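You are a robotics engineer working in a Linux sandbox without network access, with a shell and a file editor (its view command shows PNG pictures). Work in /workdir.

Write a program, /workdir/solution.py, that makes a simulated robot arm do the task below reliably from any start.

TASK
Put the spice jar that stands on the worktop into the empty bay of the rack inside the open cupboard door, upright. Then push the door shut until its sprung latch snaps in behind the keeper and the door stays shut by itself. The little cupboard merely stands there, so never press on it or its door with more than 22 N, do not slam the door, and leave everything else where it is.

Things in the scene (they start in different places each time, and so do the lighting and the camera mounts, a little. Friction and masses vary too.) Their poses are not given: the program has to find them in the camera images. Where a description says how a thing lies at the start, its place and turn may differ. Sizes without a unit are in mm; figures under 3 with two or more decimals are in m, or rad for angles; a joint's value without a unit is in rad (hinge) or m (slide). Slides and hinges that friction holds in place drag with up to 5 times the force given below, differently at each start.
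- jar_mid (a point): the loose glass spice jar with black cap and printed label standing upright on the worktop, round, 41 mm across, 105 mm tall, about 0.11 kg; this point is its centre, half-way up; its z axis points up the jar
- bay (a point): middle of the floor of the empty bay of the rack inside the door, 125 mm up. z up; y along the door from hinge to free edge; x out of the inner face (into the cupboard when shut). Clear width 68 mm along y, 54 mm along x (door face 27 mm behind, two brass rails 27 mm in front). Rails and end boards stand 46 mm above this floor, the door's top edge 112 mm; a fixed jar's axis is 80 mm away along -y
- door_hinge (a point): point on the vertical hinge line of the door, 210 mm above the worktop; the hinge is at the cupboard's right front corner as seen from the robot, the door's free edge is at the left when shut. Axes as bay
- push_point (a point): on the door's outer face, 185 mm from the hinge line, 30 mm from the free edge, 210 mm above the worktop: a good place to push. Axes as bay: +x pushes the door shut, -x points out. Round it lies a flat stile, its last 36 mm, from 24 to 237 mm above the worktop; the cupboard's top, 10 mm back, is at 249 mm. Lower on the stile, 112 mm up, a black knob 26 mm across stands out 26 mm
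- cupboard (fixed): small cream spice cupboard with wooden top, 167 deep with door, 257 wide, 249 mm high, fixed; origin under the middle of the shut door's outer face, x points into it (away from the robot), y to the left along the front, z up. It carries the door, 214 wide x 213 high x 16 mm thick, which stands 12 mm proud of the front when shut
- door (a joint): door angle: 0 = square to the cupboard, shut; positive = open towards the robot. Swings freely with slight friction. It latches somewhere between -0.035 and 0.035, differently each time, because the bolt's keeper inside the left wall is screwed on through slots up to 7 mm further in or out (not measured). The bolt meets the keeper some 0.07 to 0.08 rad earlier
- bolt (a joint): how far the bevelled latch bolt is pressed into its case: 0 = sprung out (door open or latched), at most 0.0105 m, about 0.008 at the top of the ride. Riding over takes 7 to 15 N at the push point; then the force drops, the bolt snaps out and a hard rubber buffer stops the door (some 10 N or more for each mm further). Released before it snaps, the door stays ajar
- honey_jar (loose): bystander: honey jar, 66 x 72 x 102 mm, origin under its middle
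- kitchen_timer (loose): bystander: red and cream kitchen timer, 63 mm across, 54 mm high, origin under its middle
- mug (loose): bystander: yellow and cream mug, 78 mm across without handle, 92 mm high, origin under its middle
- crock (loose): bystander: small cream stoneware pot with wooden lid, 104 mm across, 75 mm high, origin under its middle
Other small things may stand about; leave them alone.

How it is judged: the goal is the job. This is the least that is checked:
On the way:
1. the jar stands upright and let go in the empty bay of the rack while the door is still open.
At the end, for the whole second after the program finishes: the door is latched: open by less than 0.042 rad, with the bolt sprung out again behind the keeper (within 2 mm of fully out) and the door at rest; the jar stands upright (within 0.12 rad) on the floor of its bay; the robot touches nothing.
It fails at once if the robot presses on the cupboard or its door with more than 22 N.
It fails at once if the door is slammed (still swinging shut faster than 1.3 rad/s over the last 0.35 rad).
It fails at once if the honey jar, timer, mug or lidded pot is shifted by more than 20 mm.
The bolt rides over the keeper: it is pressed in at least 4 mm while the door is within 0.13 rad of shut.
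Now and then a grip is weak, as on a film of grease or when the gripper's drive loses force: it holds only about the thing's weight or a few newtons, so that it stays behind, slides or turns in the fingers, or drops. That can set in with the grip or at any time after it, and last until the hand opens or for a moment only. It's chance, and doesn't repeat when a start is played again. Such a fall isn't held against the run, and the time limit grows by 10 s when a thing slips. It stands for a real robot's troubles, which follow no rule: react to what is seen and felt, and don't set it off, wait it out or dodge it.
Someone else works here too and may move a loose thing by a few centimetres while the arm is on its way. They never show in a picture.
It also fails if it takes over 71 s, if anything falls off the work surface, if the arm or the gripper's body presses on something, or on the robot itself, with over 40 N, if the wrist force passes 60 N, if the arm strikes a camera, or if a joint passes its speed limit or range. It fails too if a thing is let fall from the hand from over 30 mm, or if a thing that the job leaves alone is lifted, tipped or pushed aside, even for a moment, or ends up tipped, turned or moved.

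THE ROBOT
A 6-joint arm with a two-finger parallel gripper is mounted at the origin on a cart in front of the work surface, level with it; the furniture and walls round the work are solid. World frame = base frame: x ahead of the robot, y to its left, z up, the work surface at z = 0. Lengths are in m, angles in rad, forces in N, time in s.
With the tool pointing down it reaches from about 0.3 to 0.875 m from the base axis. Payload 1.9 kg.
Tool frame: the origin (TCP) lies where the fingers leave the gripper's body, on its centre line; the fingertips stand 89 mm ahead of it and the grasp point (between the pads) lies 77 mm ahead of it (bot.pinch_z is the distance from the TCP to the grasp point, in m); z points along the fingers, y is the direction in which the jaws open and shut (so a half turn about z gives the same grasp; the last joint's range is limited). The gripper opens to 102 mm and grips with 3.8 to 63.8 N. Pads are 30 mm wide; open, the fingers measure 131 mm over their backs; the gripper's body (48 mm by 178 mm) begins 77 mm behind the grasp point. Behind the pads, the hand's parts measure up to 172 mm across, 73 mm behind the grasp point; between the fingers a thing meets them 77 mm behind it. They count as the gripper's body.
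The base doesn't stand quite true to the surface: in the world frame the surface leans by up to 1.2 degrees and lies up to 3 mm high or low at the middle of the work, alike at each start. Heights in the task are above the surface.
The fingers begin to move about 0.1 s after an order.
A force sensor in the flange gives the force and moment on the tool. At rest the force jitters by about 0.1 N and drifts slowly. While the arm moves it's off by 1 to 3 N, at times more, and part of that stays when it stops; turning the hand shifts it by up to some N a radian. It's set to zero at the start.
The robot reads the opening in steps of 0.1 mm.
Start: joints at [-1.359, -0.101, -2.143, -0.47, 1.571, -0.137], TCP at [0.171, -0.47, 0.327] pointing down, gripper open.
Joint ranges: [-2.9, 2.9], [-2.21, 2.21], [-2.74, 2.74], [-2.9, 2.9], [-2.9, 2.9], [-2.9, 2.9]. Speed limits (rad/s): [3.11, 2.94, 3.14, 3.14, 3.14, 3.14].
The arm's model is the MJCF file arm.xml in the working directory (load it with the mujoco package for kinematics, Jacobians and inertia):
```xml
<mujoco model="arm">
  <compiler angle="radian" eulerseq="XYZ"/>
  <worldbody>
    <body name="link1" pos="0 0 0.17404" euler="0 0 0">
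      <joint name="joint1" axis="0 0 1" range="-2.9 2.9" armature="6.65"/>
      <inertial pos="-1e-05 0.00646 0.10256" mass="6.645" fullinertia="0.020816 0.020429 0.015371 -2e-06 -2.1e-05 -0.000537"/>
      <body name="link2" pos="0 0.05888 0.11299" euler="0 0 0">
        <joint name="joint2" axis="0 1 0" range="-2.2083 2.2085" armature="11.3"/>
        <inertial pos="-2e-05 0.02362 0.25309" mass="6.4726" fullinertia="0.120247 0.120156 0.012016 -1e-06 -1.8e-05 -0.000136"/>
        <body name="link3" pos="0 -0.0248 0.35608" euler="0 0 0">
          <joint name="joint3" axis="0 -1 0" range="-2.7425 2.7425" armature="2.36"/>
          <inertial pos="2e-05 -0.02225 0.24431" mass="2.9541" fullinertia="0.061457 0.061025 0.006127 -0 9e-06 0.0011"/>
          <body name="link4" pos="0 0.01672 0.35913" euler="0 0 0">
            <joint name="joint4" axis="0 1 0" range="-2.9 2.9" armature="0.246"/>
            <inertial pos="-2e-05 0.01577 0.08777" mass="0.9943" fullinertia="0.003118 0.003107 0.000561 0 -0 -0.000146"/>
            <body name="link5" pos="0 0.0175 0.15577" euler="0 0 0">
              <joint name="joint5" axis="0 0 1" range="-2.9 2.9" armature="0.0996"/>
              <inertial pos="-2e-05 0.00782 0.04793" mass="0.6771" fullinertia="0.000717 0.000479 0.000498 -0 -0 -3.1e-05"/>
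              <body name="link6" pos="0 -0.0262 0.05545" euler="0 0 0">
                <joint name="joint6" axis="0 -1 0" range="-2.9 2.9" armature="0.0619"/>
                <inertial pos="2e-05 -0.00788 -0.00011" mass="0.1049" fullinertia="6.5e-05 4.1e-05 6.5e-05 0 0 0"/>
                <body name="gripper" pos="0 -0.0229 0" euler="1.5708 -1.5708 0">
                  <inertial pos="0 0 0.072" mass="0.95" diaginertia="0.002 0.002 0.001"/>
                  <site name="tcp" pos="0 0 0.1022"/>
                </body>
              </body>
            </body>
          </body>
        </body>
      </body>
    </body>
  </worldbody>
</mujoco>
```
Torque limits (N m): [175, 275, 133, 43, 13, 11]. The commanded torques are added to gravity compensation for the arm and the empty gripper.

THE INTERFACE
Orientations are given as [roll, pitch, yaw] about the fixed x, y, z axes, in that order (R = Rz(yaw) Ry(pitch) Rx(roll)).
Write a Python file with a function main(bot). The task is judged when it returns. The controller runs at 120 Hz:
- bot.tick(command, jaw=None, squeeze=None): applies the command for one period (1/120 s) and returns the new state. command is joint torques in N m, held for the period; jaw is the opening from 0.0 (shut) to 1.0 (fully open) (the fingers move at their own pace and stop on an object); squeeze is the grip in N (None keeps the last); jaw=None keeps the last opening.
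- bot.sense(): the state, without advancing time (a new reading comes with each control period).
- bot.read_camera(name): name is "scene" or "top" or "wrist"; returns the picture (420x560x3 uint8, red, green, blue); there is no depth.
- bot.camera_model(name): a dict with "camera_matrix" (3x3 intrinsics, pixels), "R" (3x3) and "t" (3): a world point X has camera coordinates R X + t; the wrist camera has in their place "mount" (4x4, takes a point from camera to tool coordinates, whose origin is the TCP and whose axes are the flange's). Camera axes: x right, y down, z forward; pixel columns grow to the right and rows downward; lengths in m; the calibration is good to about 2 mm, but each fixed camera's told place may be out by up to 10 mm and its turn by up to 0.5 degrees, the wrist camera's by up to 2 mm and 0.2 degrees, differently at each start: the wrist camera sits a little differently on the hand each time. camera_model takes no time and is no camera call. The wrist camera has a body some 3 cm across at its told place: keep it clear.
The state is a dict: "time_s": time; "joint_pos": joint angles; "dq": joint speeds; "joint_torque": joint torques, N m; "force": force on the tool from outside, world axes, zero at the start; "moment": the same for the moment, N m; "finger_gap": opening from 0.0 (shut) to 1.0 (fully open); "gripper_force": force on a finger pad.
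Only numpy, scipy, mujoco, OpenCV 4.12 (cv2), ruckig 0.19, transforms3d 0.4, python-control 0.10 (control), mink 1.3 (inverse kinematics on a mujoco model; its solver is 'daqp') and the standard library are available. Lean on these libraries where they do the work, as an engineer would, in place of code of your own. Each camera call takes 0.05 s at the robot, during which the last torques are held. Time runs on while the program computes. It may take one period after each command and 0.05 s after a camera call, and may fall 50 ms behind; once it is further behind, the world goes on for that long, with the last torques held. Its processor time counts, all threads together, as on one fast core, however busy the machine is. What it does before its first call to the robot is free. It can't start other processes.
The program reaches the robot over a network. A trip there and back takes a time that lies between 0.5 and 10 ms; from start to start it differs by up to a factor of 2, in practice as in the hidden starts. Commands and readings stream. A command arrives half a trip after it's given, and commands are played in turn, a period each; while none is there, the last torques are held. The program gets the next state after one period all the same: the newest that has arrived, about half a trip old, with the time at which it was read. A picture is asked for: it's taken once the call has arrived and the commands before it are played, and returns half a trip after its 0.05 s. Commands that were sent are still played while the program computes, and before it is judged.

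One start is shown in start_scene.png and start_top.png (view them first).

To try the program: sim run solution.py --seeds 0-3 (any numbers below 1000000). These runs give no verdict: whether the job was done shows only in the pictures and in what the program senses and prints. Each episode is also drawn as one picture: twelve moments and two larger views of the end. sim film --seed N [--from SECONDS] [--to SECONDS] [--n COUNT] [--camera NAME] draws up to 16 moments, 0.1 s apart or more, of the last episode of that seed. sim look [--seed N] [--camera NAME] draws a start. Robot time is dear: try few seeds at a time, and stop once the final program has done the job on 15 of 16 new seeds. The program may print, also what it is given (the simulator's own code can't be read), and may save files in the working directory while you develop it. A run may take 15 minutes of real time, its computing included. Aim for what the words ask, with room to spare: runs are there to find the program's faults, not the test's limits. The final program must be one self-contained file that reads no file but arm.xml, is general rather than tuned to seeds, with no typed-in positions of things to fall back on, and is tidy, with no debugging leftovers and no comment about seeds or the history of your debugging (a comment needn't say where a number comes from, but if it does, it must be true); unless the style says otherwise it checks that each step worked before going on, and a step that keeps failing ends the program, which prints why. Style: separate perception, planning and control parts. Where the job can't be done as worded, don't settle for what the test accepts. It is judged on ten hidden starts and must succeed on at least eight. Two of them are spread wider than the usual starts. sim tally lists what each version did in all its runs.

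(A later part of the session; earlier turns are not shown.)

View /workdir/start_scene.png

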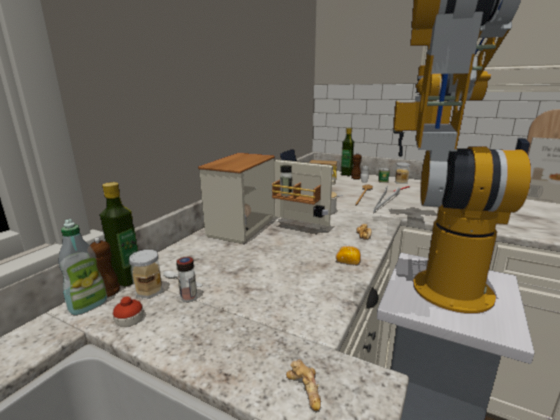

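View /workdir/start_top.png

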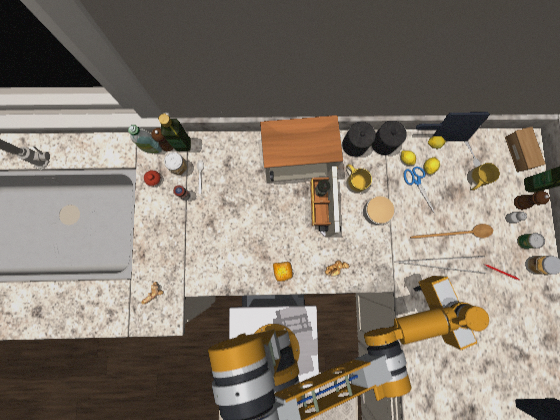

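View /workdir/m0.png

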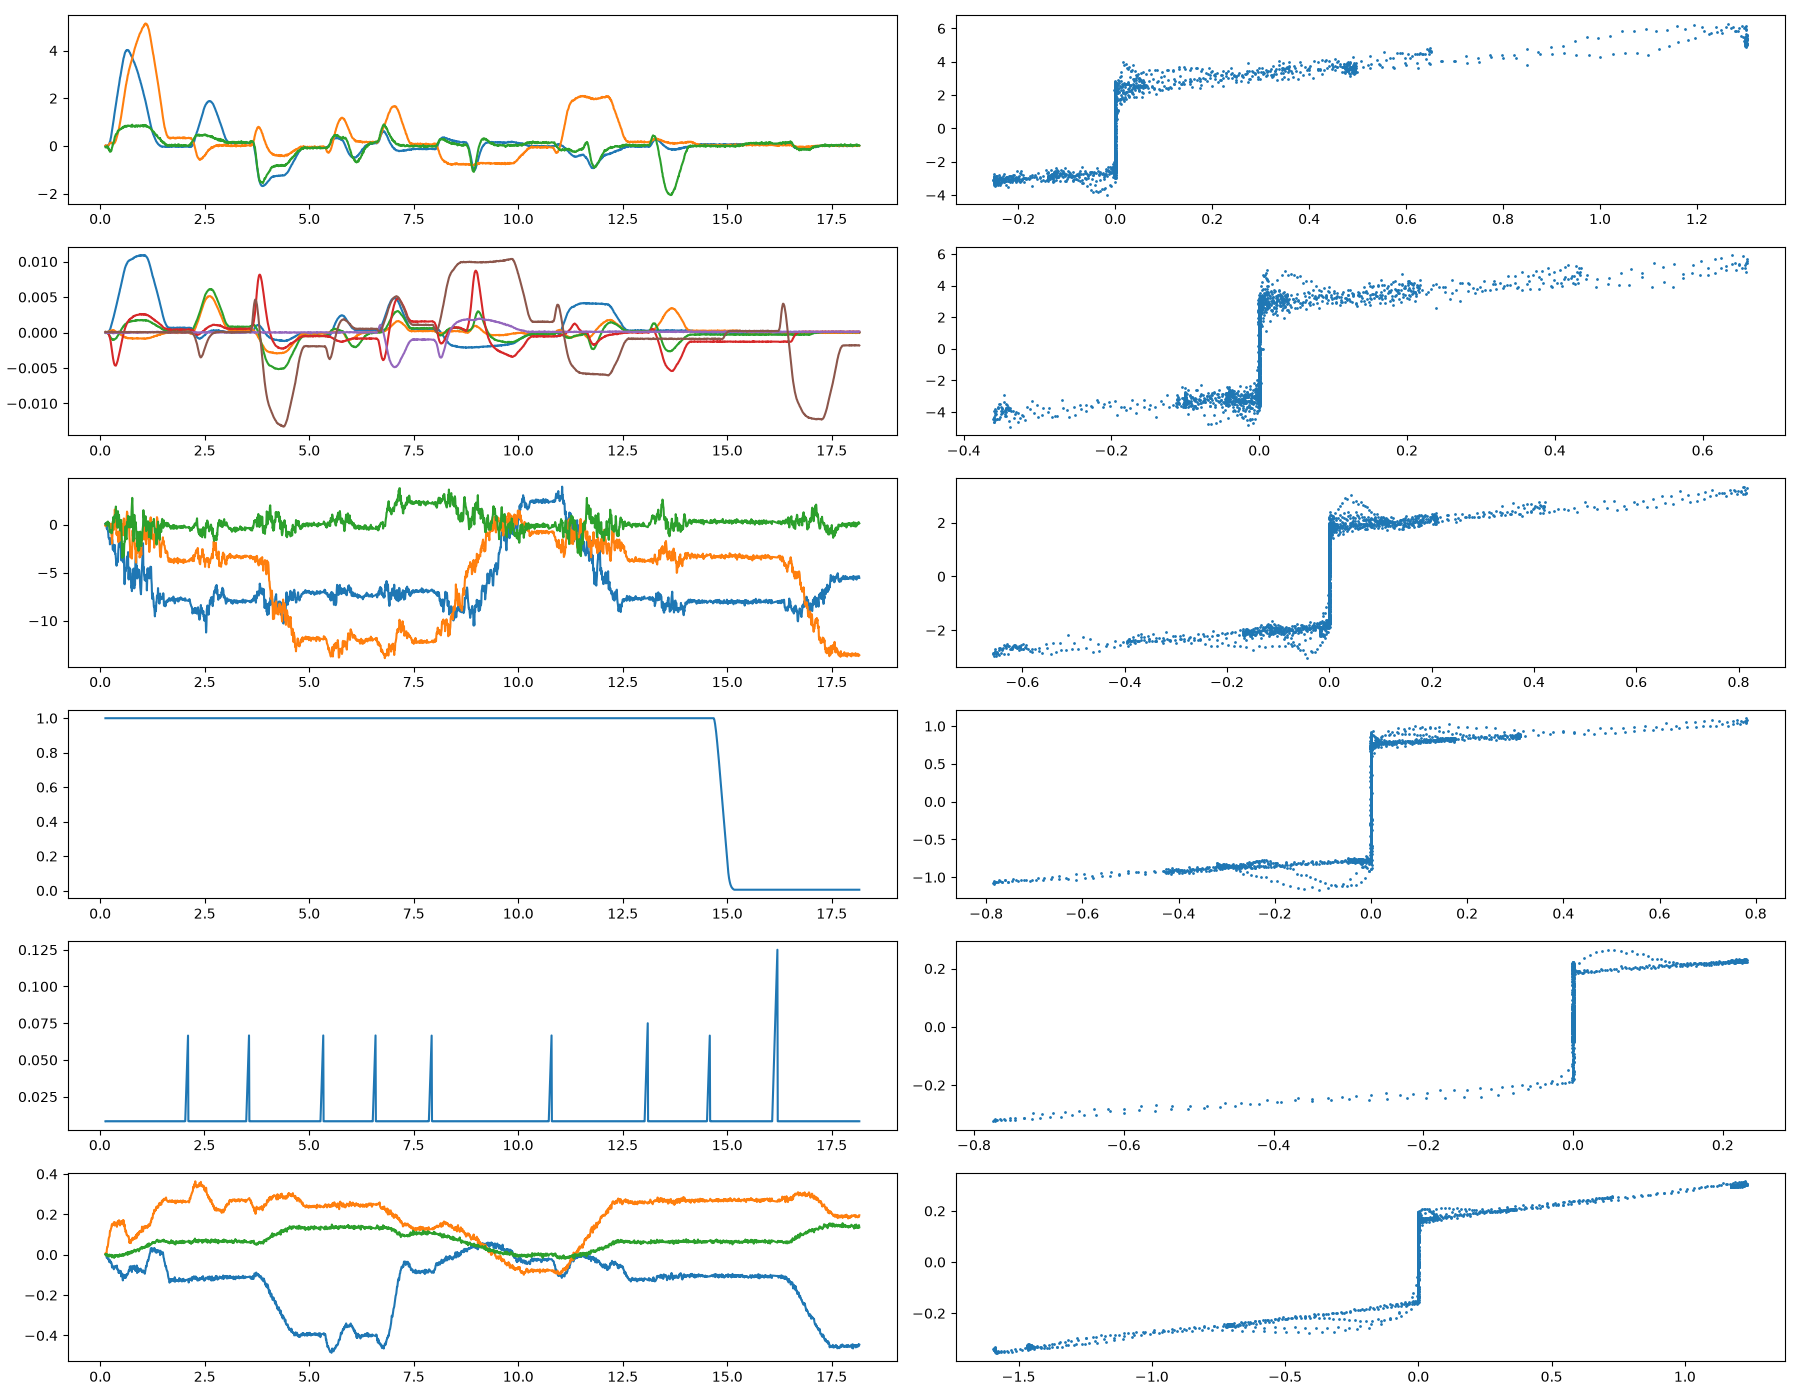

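```bash
cd /workdir; python -c "
import pickle,cv2,numpy as np
V,L=pickle.load(open('data/p1.pkl','rb'))
def z(i,x0,y0,x1,y1,s=3):
    im=cv2.resize(V[i]['im'][y0:y1,x0:x1,::-1],None,fx=s,fy=s,interpolation=cv2.INTER_NEAREST)
    return im
cv2.imwrite('m0.png',np.vstack([z(4,0,70,560,300),z(7,0,110,560,350)]))
o=[]
for i in [2,3,4,5,6,7,8,9,12]:
    f=V[i]['im'].astype(np.float32)+3; w=(f[...,0]-f[...,2])/(f[...,0]+f[...,2]); o.append(np.clip(w*400,0,255).astype(np.uint8))
cv2.imwrite('m1.png',np.vstack([np.hstack(o[i*3:i*3+3]) for i in range(3)]))
"
```

View /workdir/m0.png

View /workdir/m1.png

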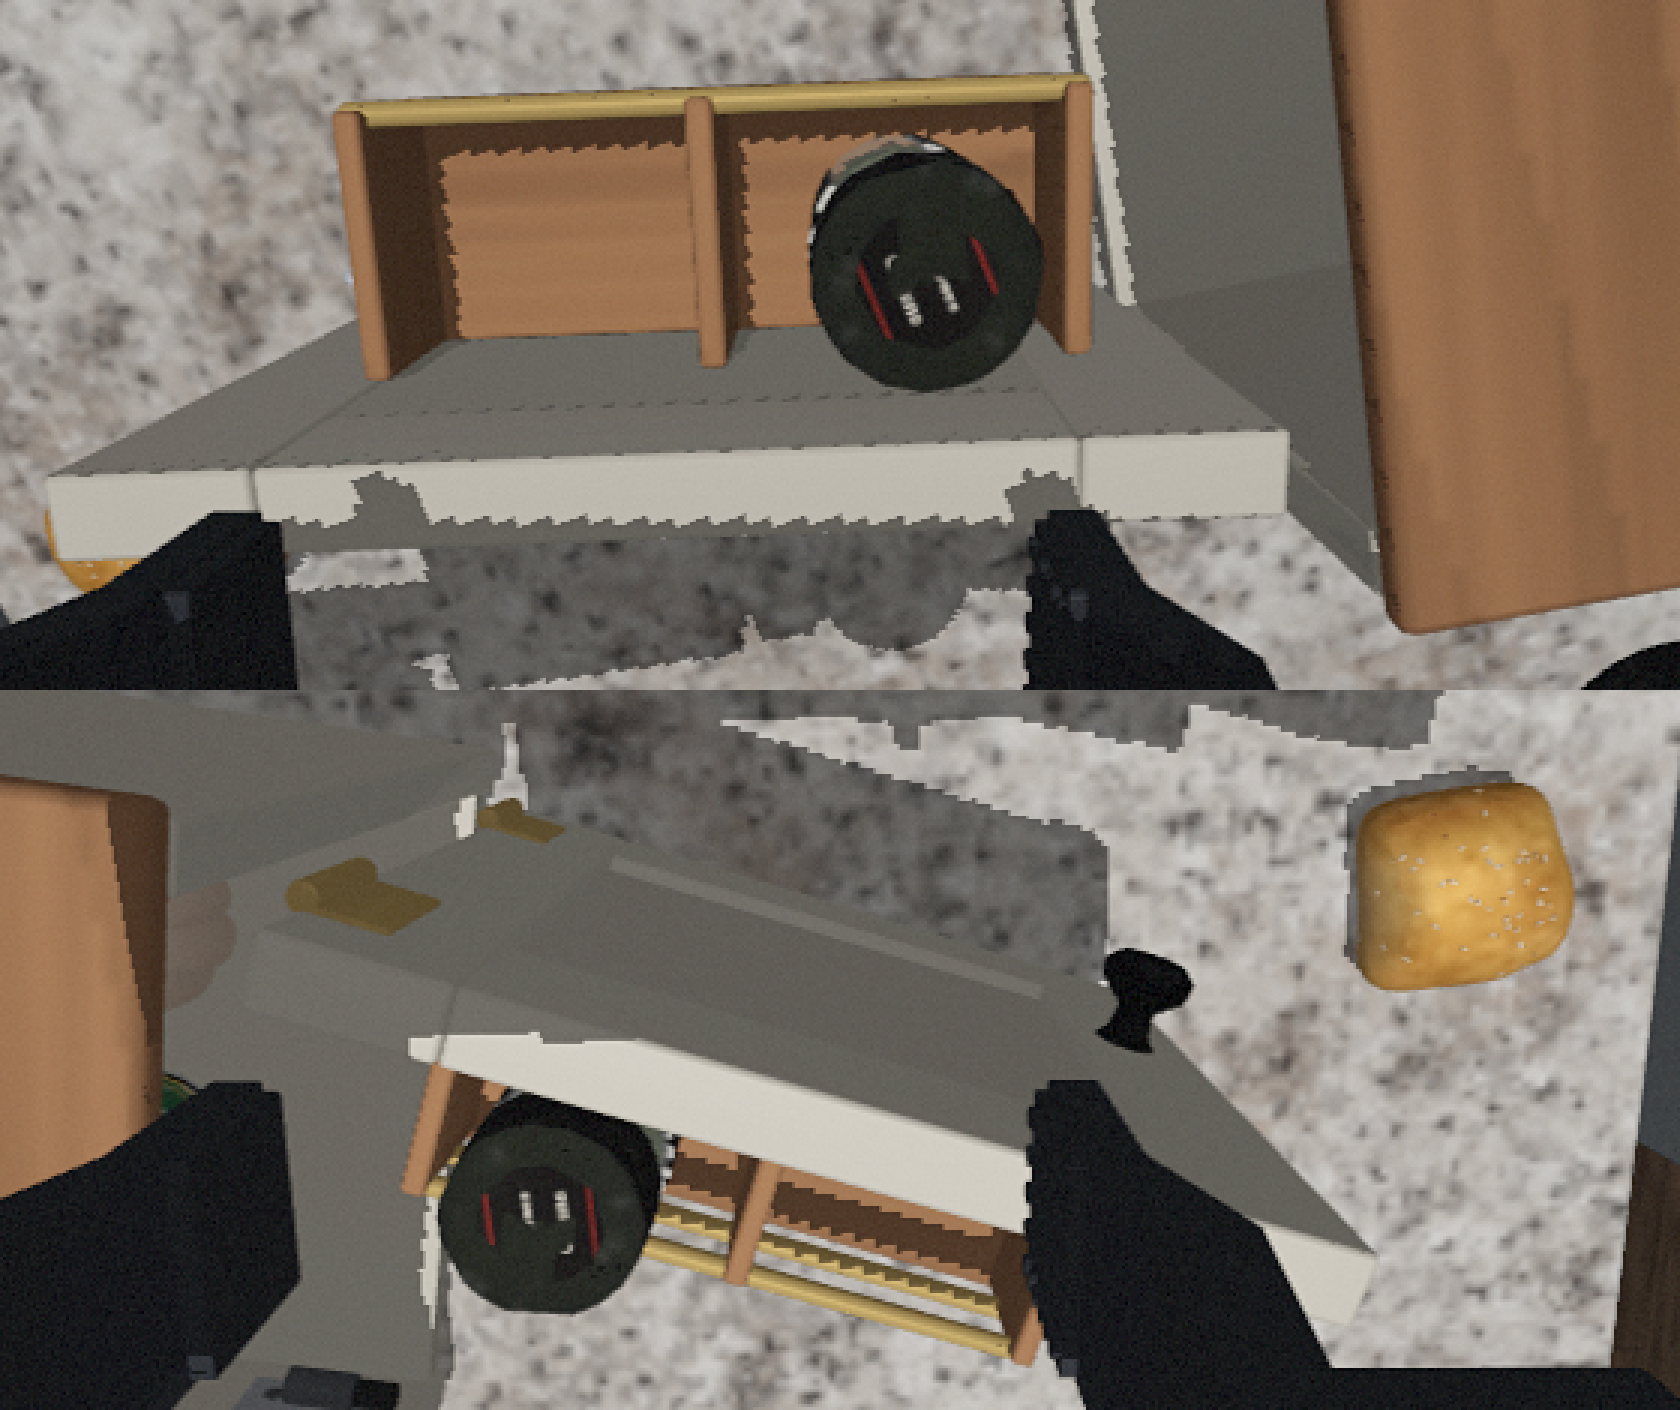

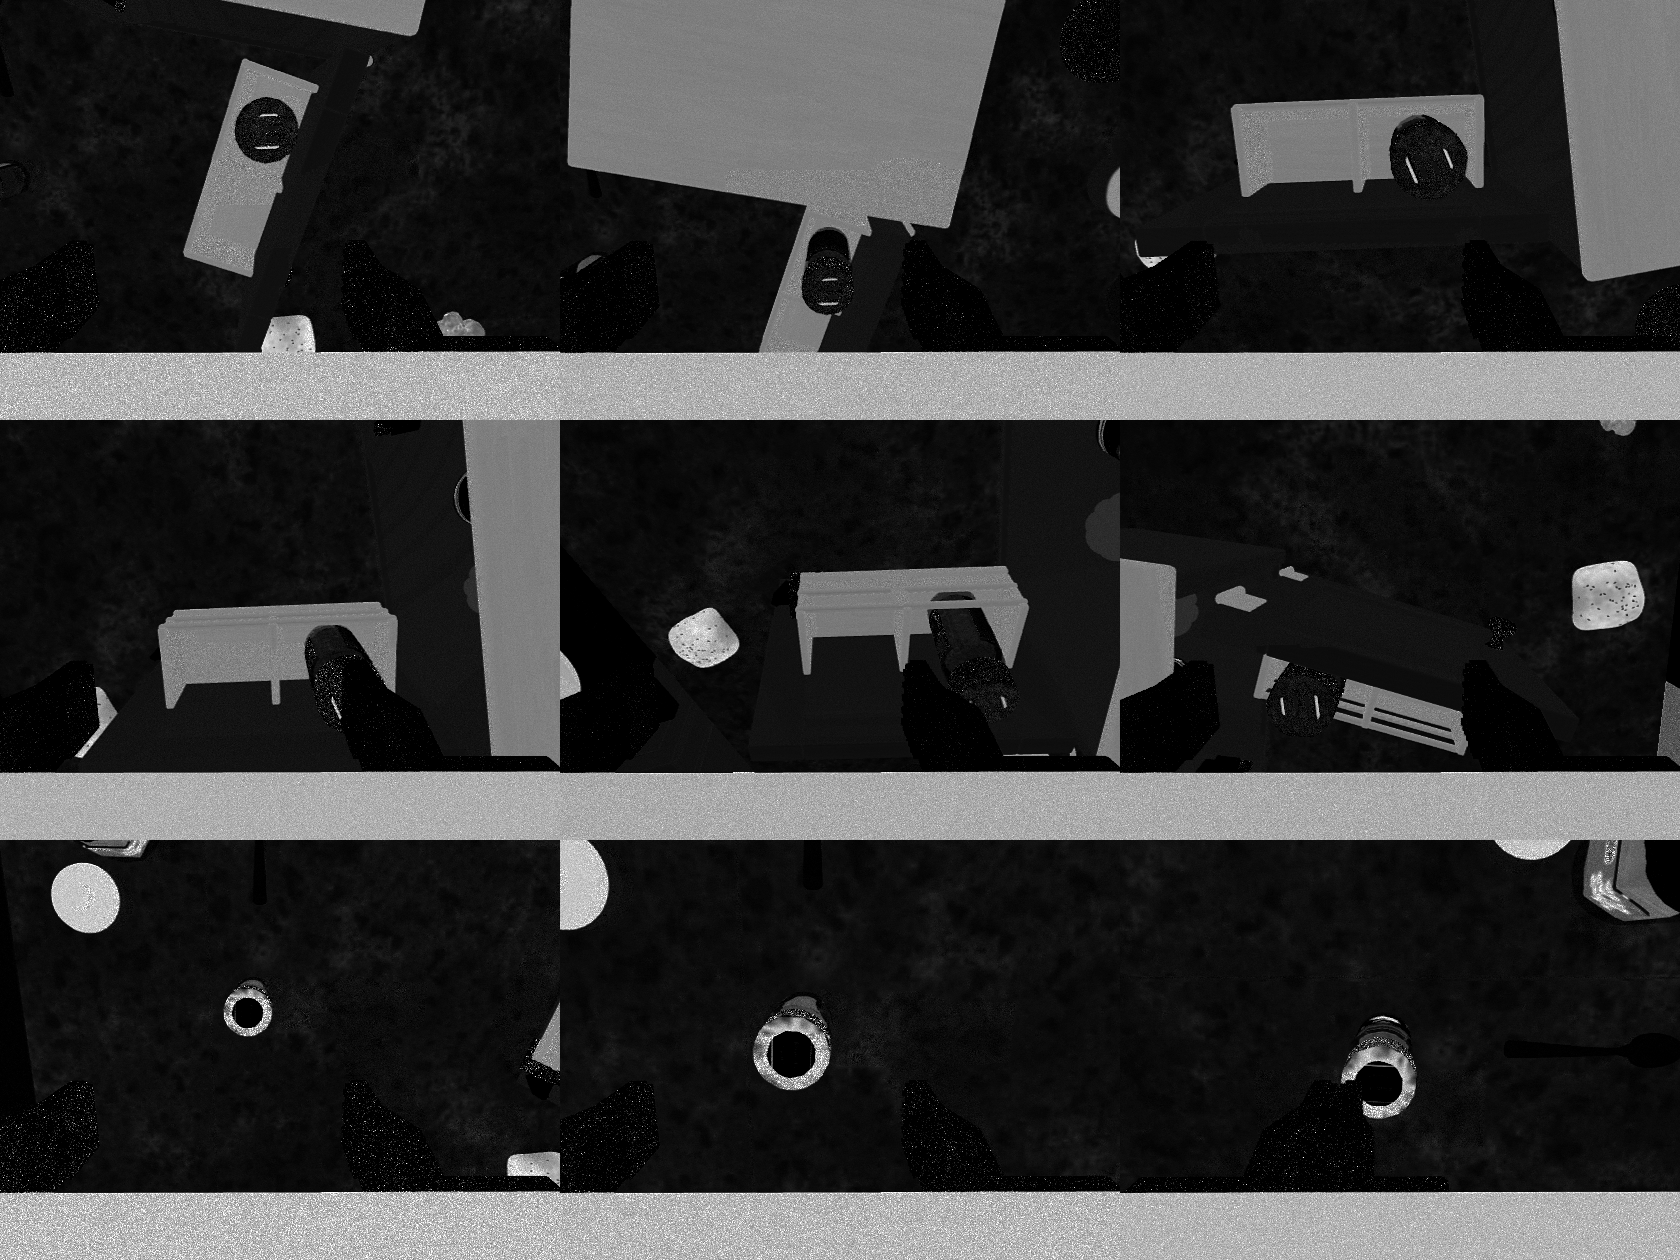

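```bash
cd /workdir; cat > /tmp/cal.py <<'E'
import pickle,cv2,numpy as np,itertools,sys
from scipy.optimize import least_squares
from scipy.spatial.transform import Rotation as Ro
from scipy.ndimage import map_coordinates
np.set_printoptions(precision=4,suppress=True)
V,L=pickle.load(open('data/p1.pkl','rb'))
W=[V[i] for i in (2,3,4,5,6,7)]
P0=dict(x=.625,y=.025,z=0,yaw=-.15,rx=0,ry=0,door=1.33,hx=-.002,hy=-.108,by=.14,y1=.040,y0=-.114,rail=.0585,railz=.166,bx=.057,tw=.257,tt=.008,cx=0,cy=0,cz=0,ca=0,cb=0,cc=0,f=0,k1=0,din=.016)
prior=dict(rx=.02,ry=.02,cx=.002,cy=.002,cz=.002,ca=.003,cb=.003,cc=.003,f=.005,k1=.01,hx=1e-5,hy=.003,din=.003,tt=.003,railz=.003,tw=1e-4)
N=list(P0)
def cam(v,P):
    T=np.eye(4);T[:3,3],T[:3,:3]=v['fk'];D=np.eye(4);D[:3,3]=P['cx'],P['cy'],P['cz'];D[:3,:3]=Ro.from_rotvec([P['ca'],P['cb'],P['cc']]).as_matrix()
    T=np.linalg.inv(T@v['cam']['mount']@D);K=v['cam']['camera_matrix']
    def pr(X):
        c=X@T[:3,:3].T+T[:3,3];u=c[:,:2]/c[:,2:];u=u*(1+P['f']+P['k1']*(u**2).sum(1,keepdims=True));return u*K[0,0]+K[:2,2]
    return pr
def box(a,b,c): return np.array(list(itertools.product(a,b,c)))
def boxes(P):
    R=Ro.from_rotvec([P['rx'],P['ry'],0]).as_matrix()@Ro.from_euler('z',P['yaw']).as_matrix();o=np.array([P['x'],P['y'],P['z']])
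    Rd=R@Ro.from_euler('z',P['door']).as_matrix();h=o+R@[P['hx'],P['hy'],0]
    i=P['din']-P['hx'];b=P['by']
    B=[box((i,i+P['bx']),(b+P['y0'],b+P['y1']),(.119,.125))]
    for y in (b+P['y1']-.003,b-.037,b+P['y0']+.003): B.append(box((i,i+P['bx']),(y-.003,y+.003),(.119,.171)))
    B.append(box((i+.054,i+P['rail']),(b+P['y0']+.001,b+P['y1']-.001),(P['railz']-.001,P['railz']+.001)))
    B=[x@Rd.T+h for x in B]
    B.append(box((.01,.167),(-P['tw']/2,P['tw']/2),(.249-P['tt'],.2485))@R.T+o)
    return B,box((i-.016,i),(.001,.215),(.024,.237))@Rd.T+h
for v in W:
    f=cv2.GaussianBlur(v['im'].astype(np.float32),(0,0),.6)+3; v['w']=(f[...,0]-f[...,2])/(f[...,0]+f[...,2])
def match(v,P,r):
    pr=cam(v,P);B,_=boxes(P);out=[];m=np.zeros((420,560),np.uint8)
    for b in B: cv2.fillConvexPoly(m,(cv2.convexHull(pr(b).astype(np.float32))*16).astype(np.int32),1,shift=4)
    for k,b in enumerate(B):
        u=pr(b);h=cv2.convexHull(u.astype(np.float32),returnPoints=False)[:,0]
        for i,j in zip(h,np.roll(h,-1)):
            d=u[j]-u[i];l=np.linalg.norm(d)
            if l<12: continue
            n=np.array([d[1],-d[0]])/l; n*=np.sign(n@(u[i]-u.mean(0)))
            for s in np.arange(5,l-5,4)/l:
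                p=pr((b[i]+s*(b[j]-b[i]))[None])[0]
                if not(r<p[0]<559-r and r<p[1]<345-r): continue
                q=np.round(p+3*n).astype(int)
                if m[q[1],q[0]]: continue
                t=np.arange(-r,r+.1,.5);w=map_coordinates(v['w'],(p[1]+t*n[1],p[0]+t*n[0]),order=1)
                c=np.where((w[:-1]>.19)&(w[1:]<=.19))[0]
                if len(c)==0: continue
                c=c[np.argmin(abs(t[c]))];tt=t[c]+.5*(w[c]-.19)/(w[c]-w[c+1])
                out.append((k,i,j,s,*n,*(p+tt*n)))
    return np.array(out)
def res(x,M,free):
    P=dict(P0);P.update(zip(free,x));B=np.array(boxes(P)[0]);r=[]
    for v,m in zip(W,M):
        k,i,j=m[:,:3].astype(int).T;X=B[k,i]+m[:,3:4]*(B[k,j]-B[k,i]);r.append(((cam(v,P)(X)-m[:,6:8])*m[:,4:6]).sum(1))
    return np.r_[np.concatenate(r),[(P[k]-Pi[k])/s for k,s in prior.items()]]
Pi=dict(P0)
for it,r in enumerate([40,25,15,10,6,6,4,4,4]):
    free=['x','y','z','yaw','door'] if it<2 else N
    M=[match(v,P0,r) for v in W]
    s=least_squares(res,[P0[k] for k in free],args=(M,free),loss='cauchy',f_scale=r/5,x_scale=.01);P0.update(zip(free,s.x));print(len(s.fun),np.median(abs(s.fun)))
print({k:round(float(v),4) for k,v in P0.items()})
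o=[]
for v,m in zip(W,M):
    im=cv2.resize(v['im'][:352,:,::-1],None,fx=1.5,fy=1.5);B,D=boxes(P0)
    for b in B+[D]:
        u=(cam(v,P0)(b)+.5)*1.5-.5
        for i in range(8):
            for k in (1,2,4):
                if not i&k: cv2.line(im,tuple((u[i]*16).astype(int)),tuple((u[i|k]*16).astype(int)),(0,255,0),1,cv2.LINE_AA,4)
    o.append(im)
cv2.imwrite('m0.png',np.vstack([np.hstack(o[i*2:i*2+2]) for i in range(3)]))
E
python /tmp/cal.py
```

View /workdir/m0.png

```text
1014 1.6371473628175441
1111 1.1416150825552633
1158 0.2340270996151202
1266 0.21806598681957184
1301 0.20632731209810745
1300 0.2065477377100656
1298 0.19036645492421211
1299 0.1884585791604067
1299 0.18875201628533267
{'x': 0.6175, 'y': 0.0291, 'z': -0.0003, 'yaw': -0.1732, 'rx': 0.0068, 'ry': 0.0009, 'door': 1.4145, 'hx': -0.002, 'hy': -0.1085, 'by': 0.142, 'y1': 0.0399, 'y0': -0.1198, 'rail': 0.0593, 'railz': 0.165, 'bx': 0.0594, 'tw': 0.257, 'tt': 0.0058, 'cx': -0.0011, 'cy': -0.0011, 'cz': 0.0022, 'ca': 0.0025, 'cb': 0.0034, 'cc': 0.0001, 'f': -0.0037, 'k1': -0.0033, 'din': 0.0155}
```

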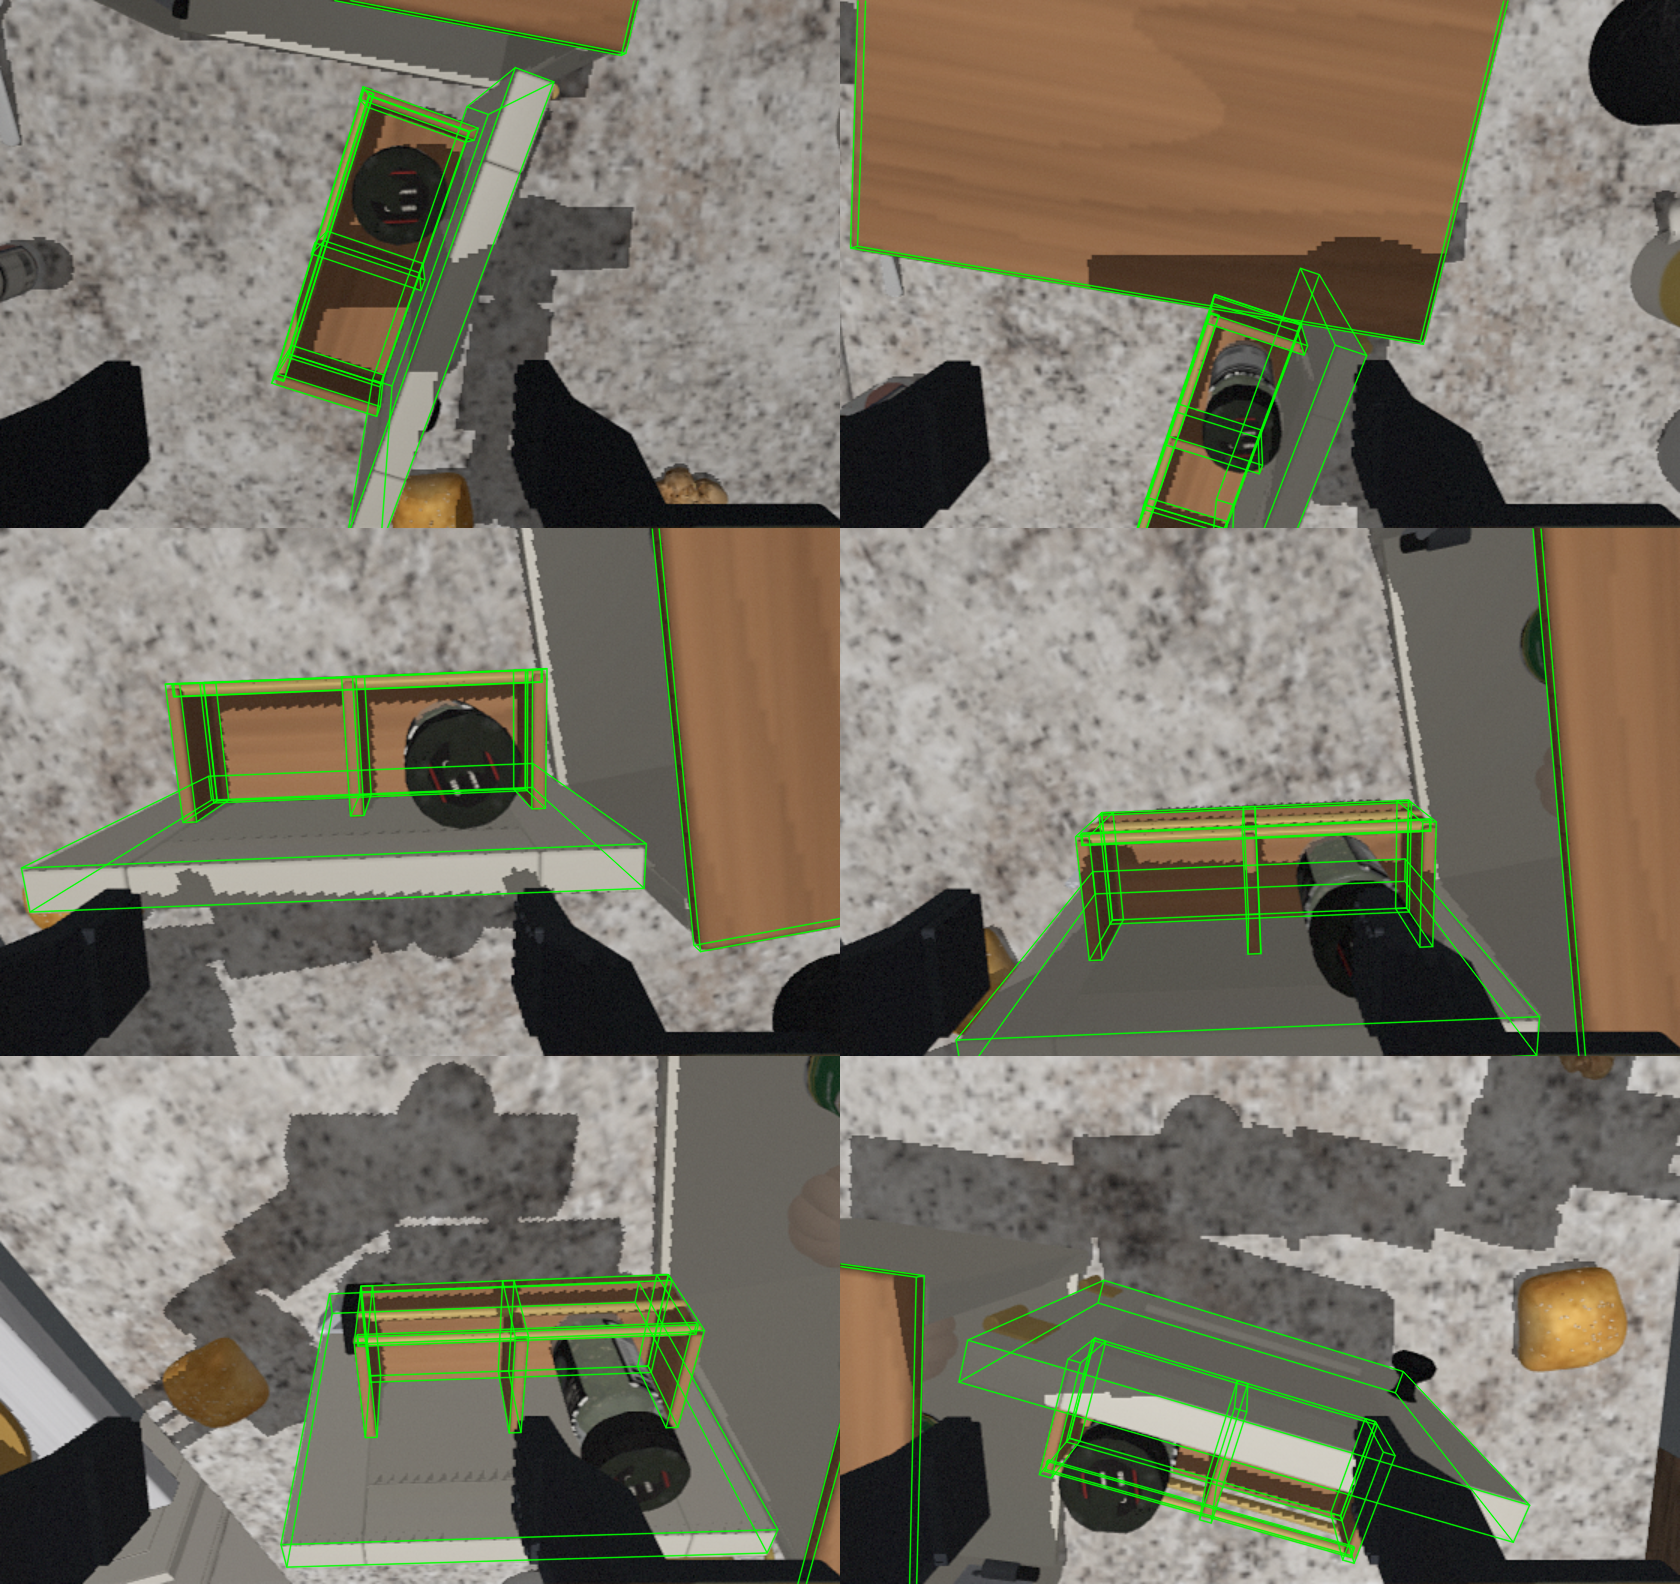

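```bash
cd /workdir; python -c "
import pickle,cv2,numpy as np
V,L=pickle.load(open('data/p1.pkl','rb'))
o=[]
for i,(x,y),r in [(9,(232,205),60),(12,(262,230),60),(8,(248,168),40),(0,(203,191),15)]:
    im=V[i]['im'][y-r:y+r,x-r:x+r]; 
    f=cv2.GaussianBlur(im.astype(np.float32),(0,0),.8)+4
    red=np.log(f[...,0]/f[...,1]); bl=np.log(f[...,2]/f[...,0])
    a=[(255*(im[...,::-1]/255.)**.6).astype(np.uint8)]+[cv2.cvtColor(np.clip(128+c*130,0,255).astype(np.uint8),8) for c in (red,bl)]
    o.append(np.vstack([cv2.resize(b,(400,400),interpolation=0) for b in a]))
    print(im[r,::max(1,r//10)].tolist())
cv2.imwrite('m0.png',np.hstack(o))
print(V[0]['im'][140,255],V[4]['im'][150,180],V[4]['im'][103,200],V[4]['im'][150,130])
"
```

View /workdir/m0.png

```text
[[81, 76, 70], [77, 71, 67], [70, 65, 62], [134, 128, 124], [46, 31, 32], [41, 19, 19], [41, 22, 20], [15, 21, 30], [11, 15, 27], [11, 17, 28], [18, 22, 38], [66, 67, 69], [8, 14, 30], [27, 30, 31], [39, 20, 16], [44, 22, 20], [25, 24, 20], [72, 70, 68], [73, 71, 68], [61, 60, 55]]
[[69, 68, 65], [73, 69, 66], [55, 51, 46], [59, 56, 54], [95, 57, 54], [91, 45, 37], [83, 39, 31], [30, 39, 63], [29, 35, 59], [32, 40, 63], [22, 32, 56], [27, 38, 62], [28, 35, 60], [83, 37, 33], [96, 48, 40], [79, 49, 44], [74, 72, 68], [71, 70, 65], [73, 70, 67], [71, 68, 65]]
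[[98, 92, 90], [105, 101, 95], [126, 122, 117], [142, 137, 132], [35, 29, 28], [46, 29, 32], [38, 23, 19], [20, 22, 28], [30, 30, 37], [8, 14, 24], [27, 32, 40], [46, 48, 51], [17, 20, 32], [26, 26, 32], [31, 7, 6], [38, 17, 16], [28, 21, 23], [66, 62, 59], [75, 72, 69], [70, 66, 65]]
[[192, 184, 170], [187, 178, 162], [175, 166, 151], [189, 177, 162], [196, 187, 170], [188, 175, 161], [184, 175, 159], [186, 178, 162], [167, 159, 144], [102, 93, 87], [170, 160, 147], [198, 187, 171], [223, 217, 202], [220, 214, 200], [215, 206, 190], [206, 194, 176], [199, 186, 168], [198, 188, 169], [196, 187, 171], [185, 178, 163], [183, 174, 160], [180, 170, 152], [181, 170, 153], [194, 184, 169], [179, 169, 154], [167, 159, 147], [153, 143, 133], [169, 158, 142], [181, 167, 149], [208, 194, 176]]
[159 107  65] [154 113  77] [176 152  94] [56 40 24]
```

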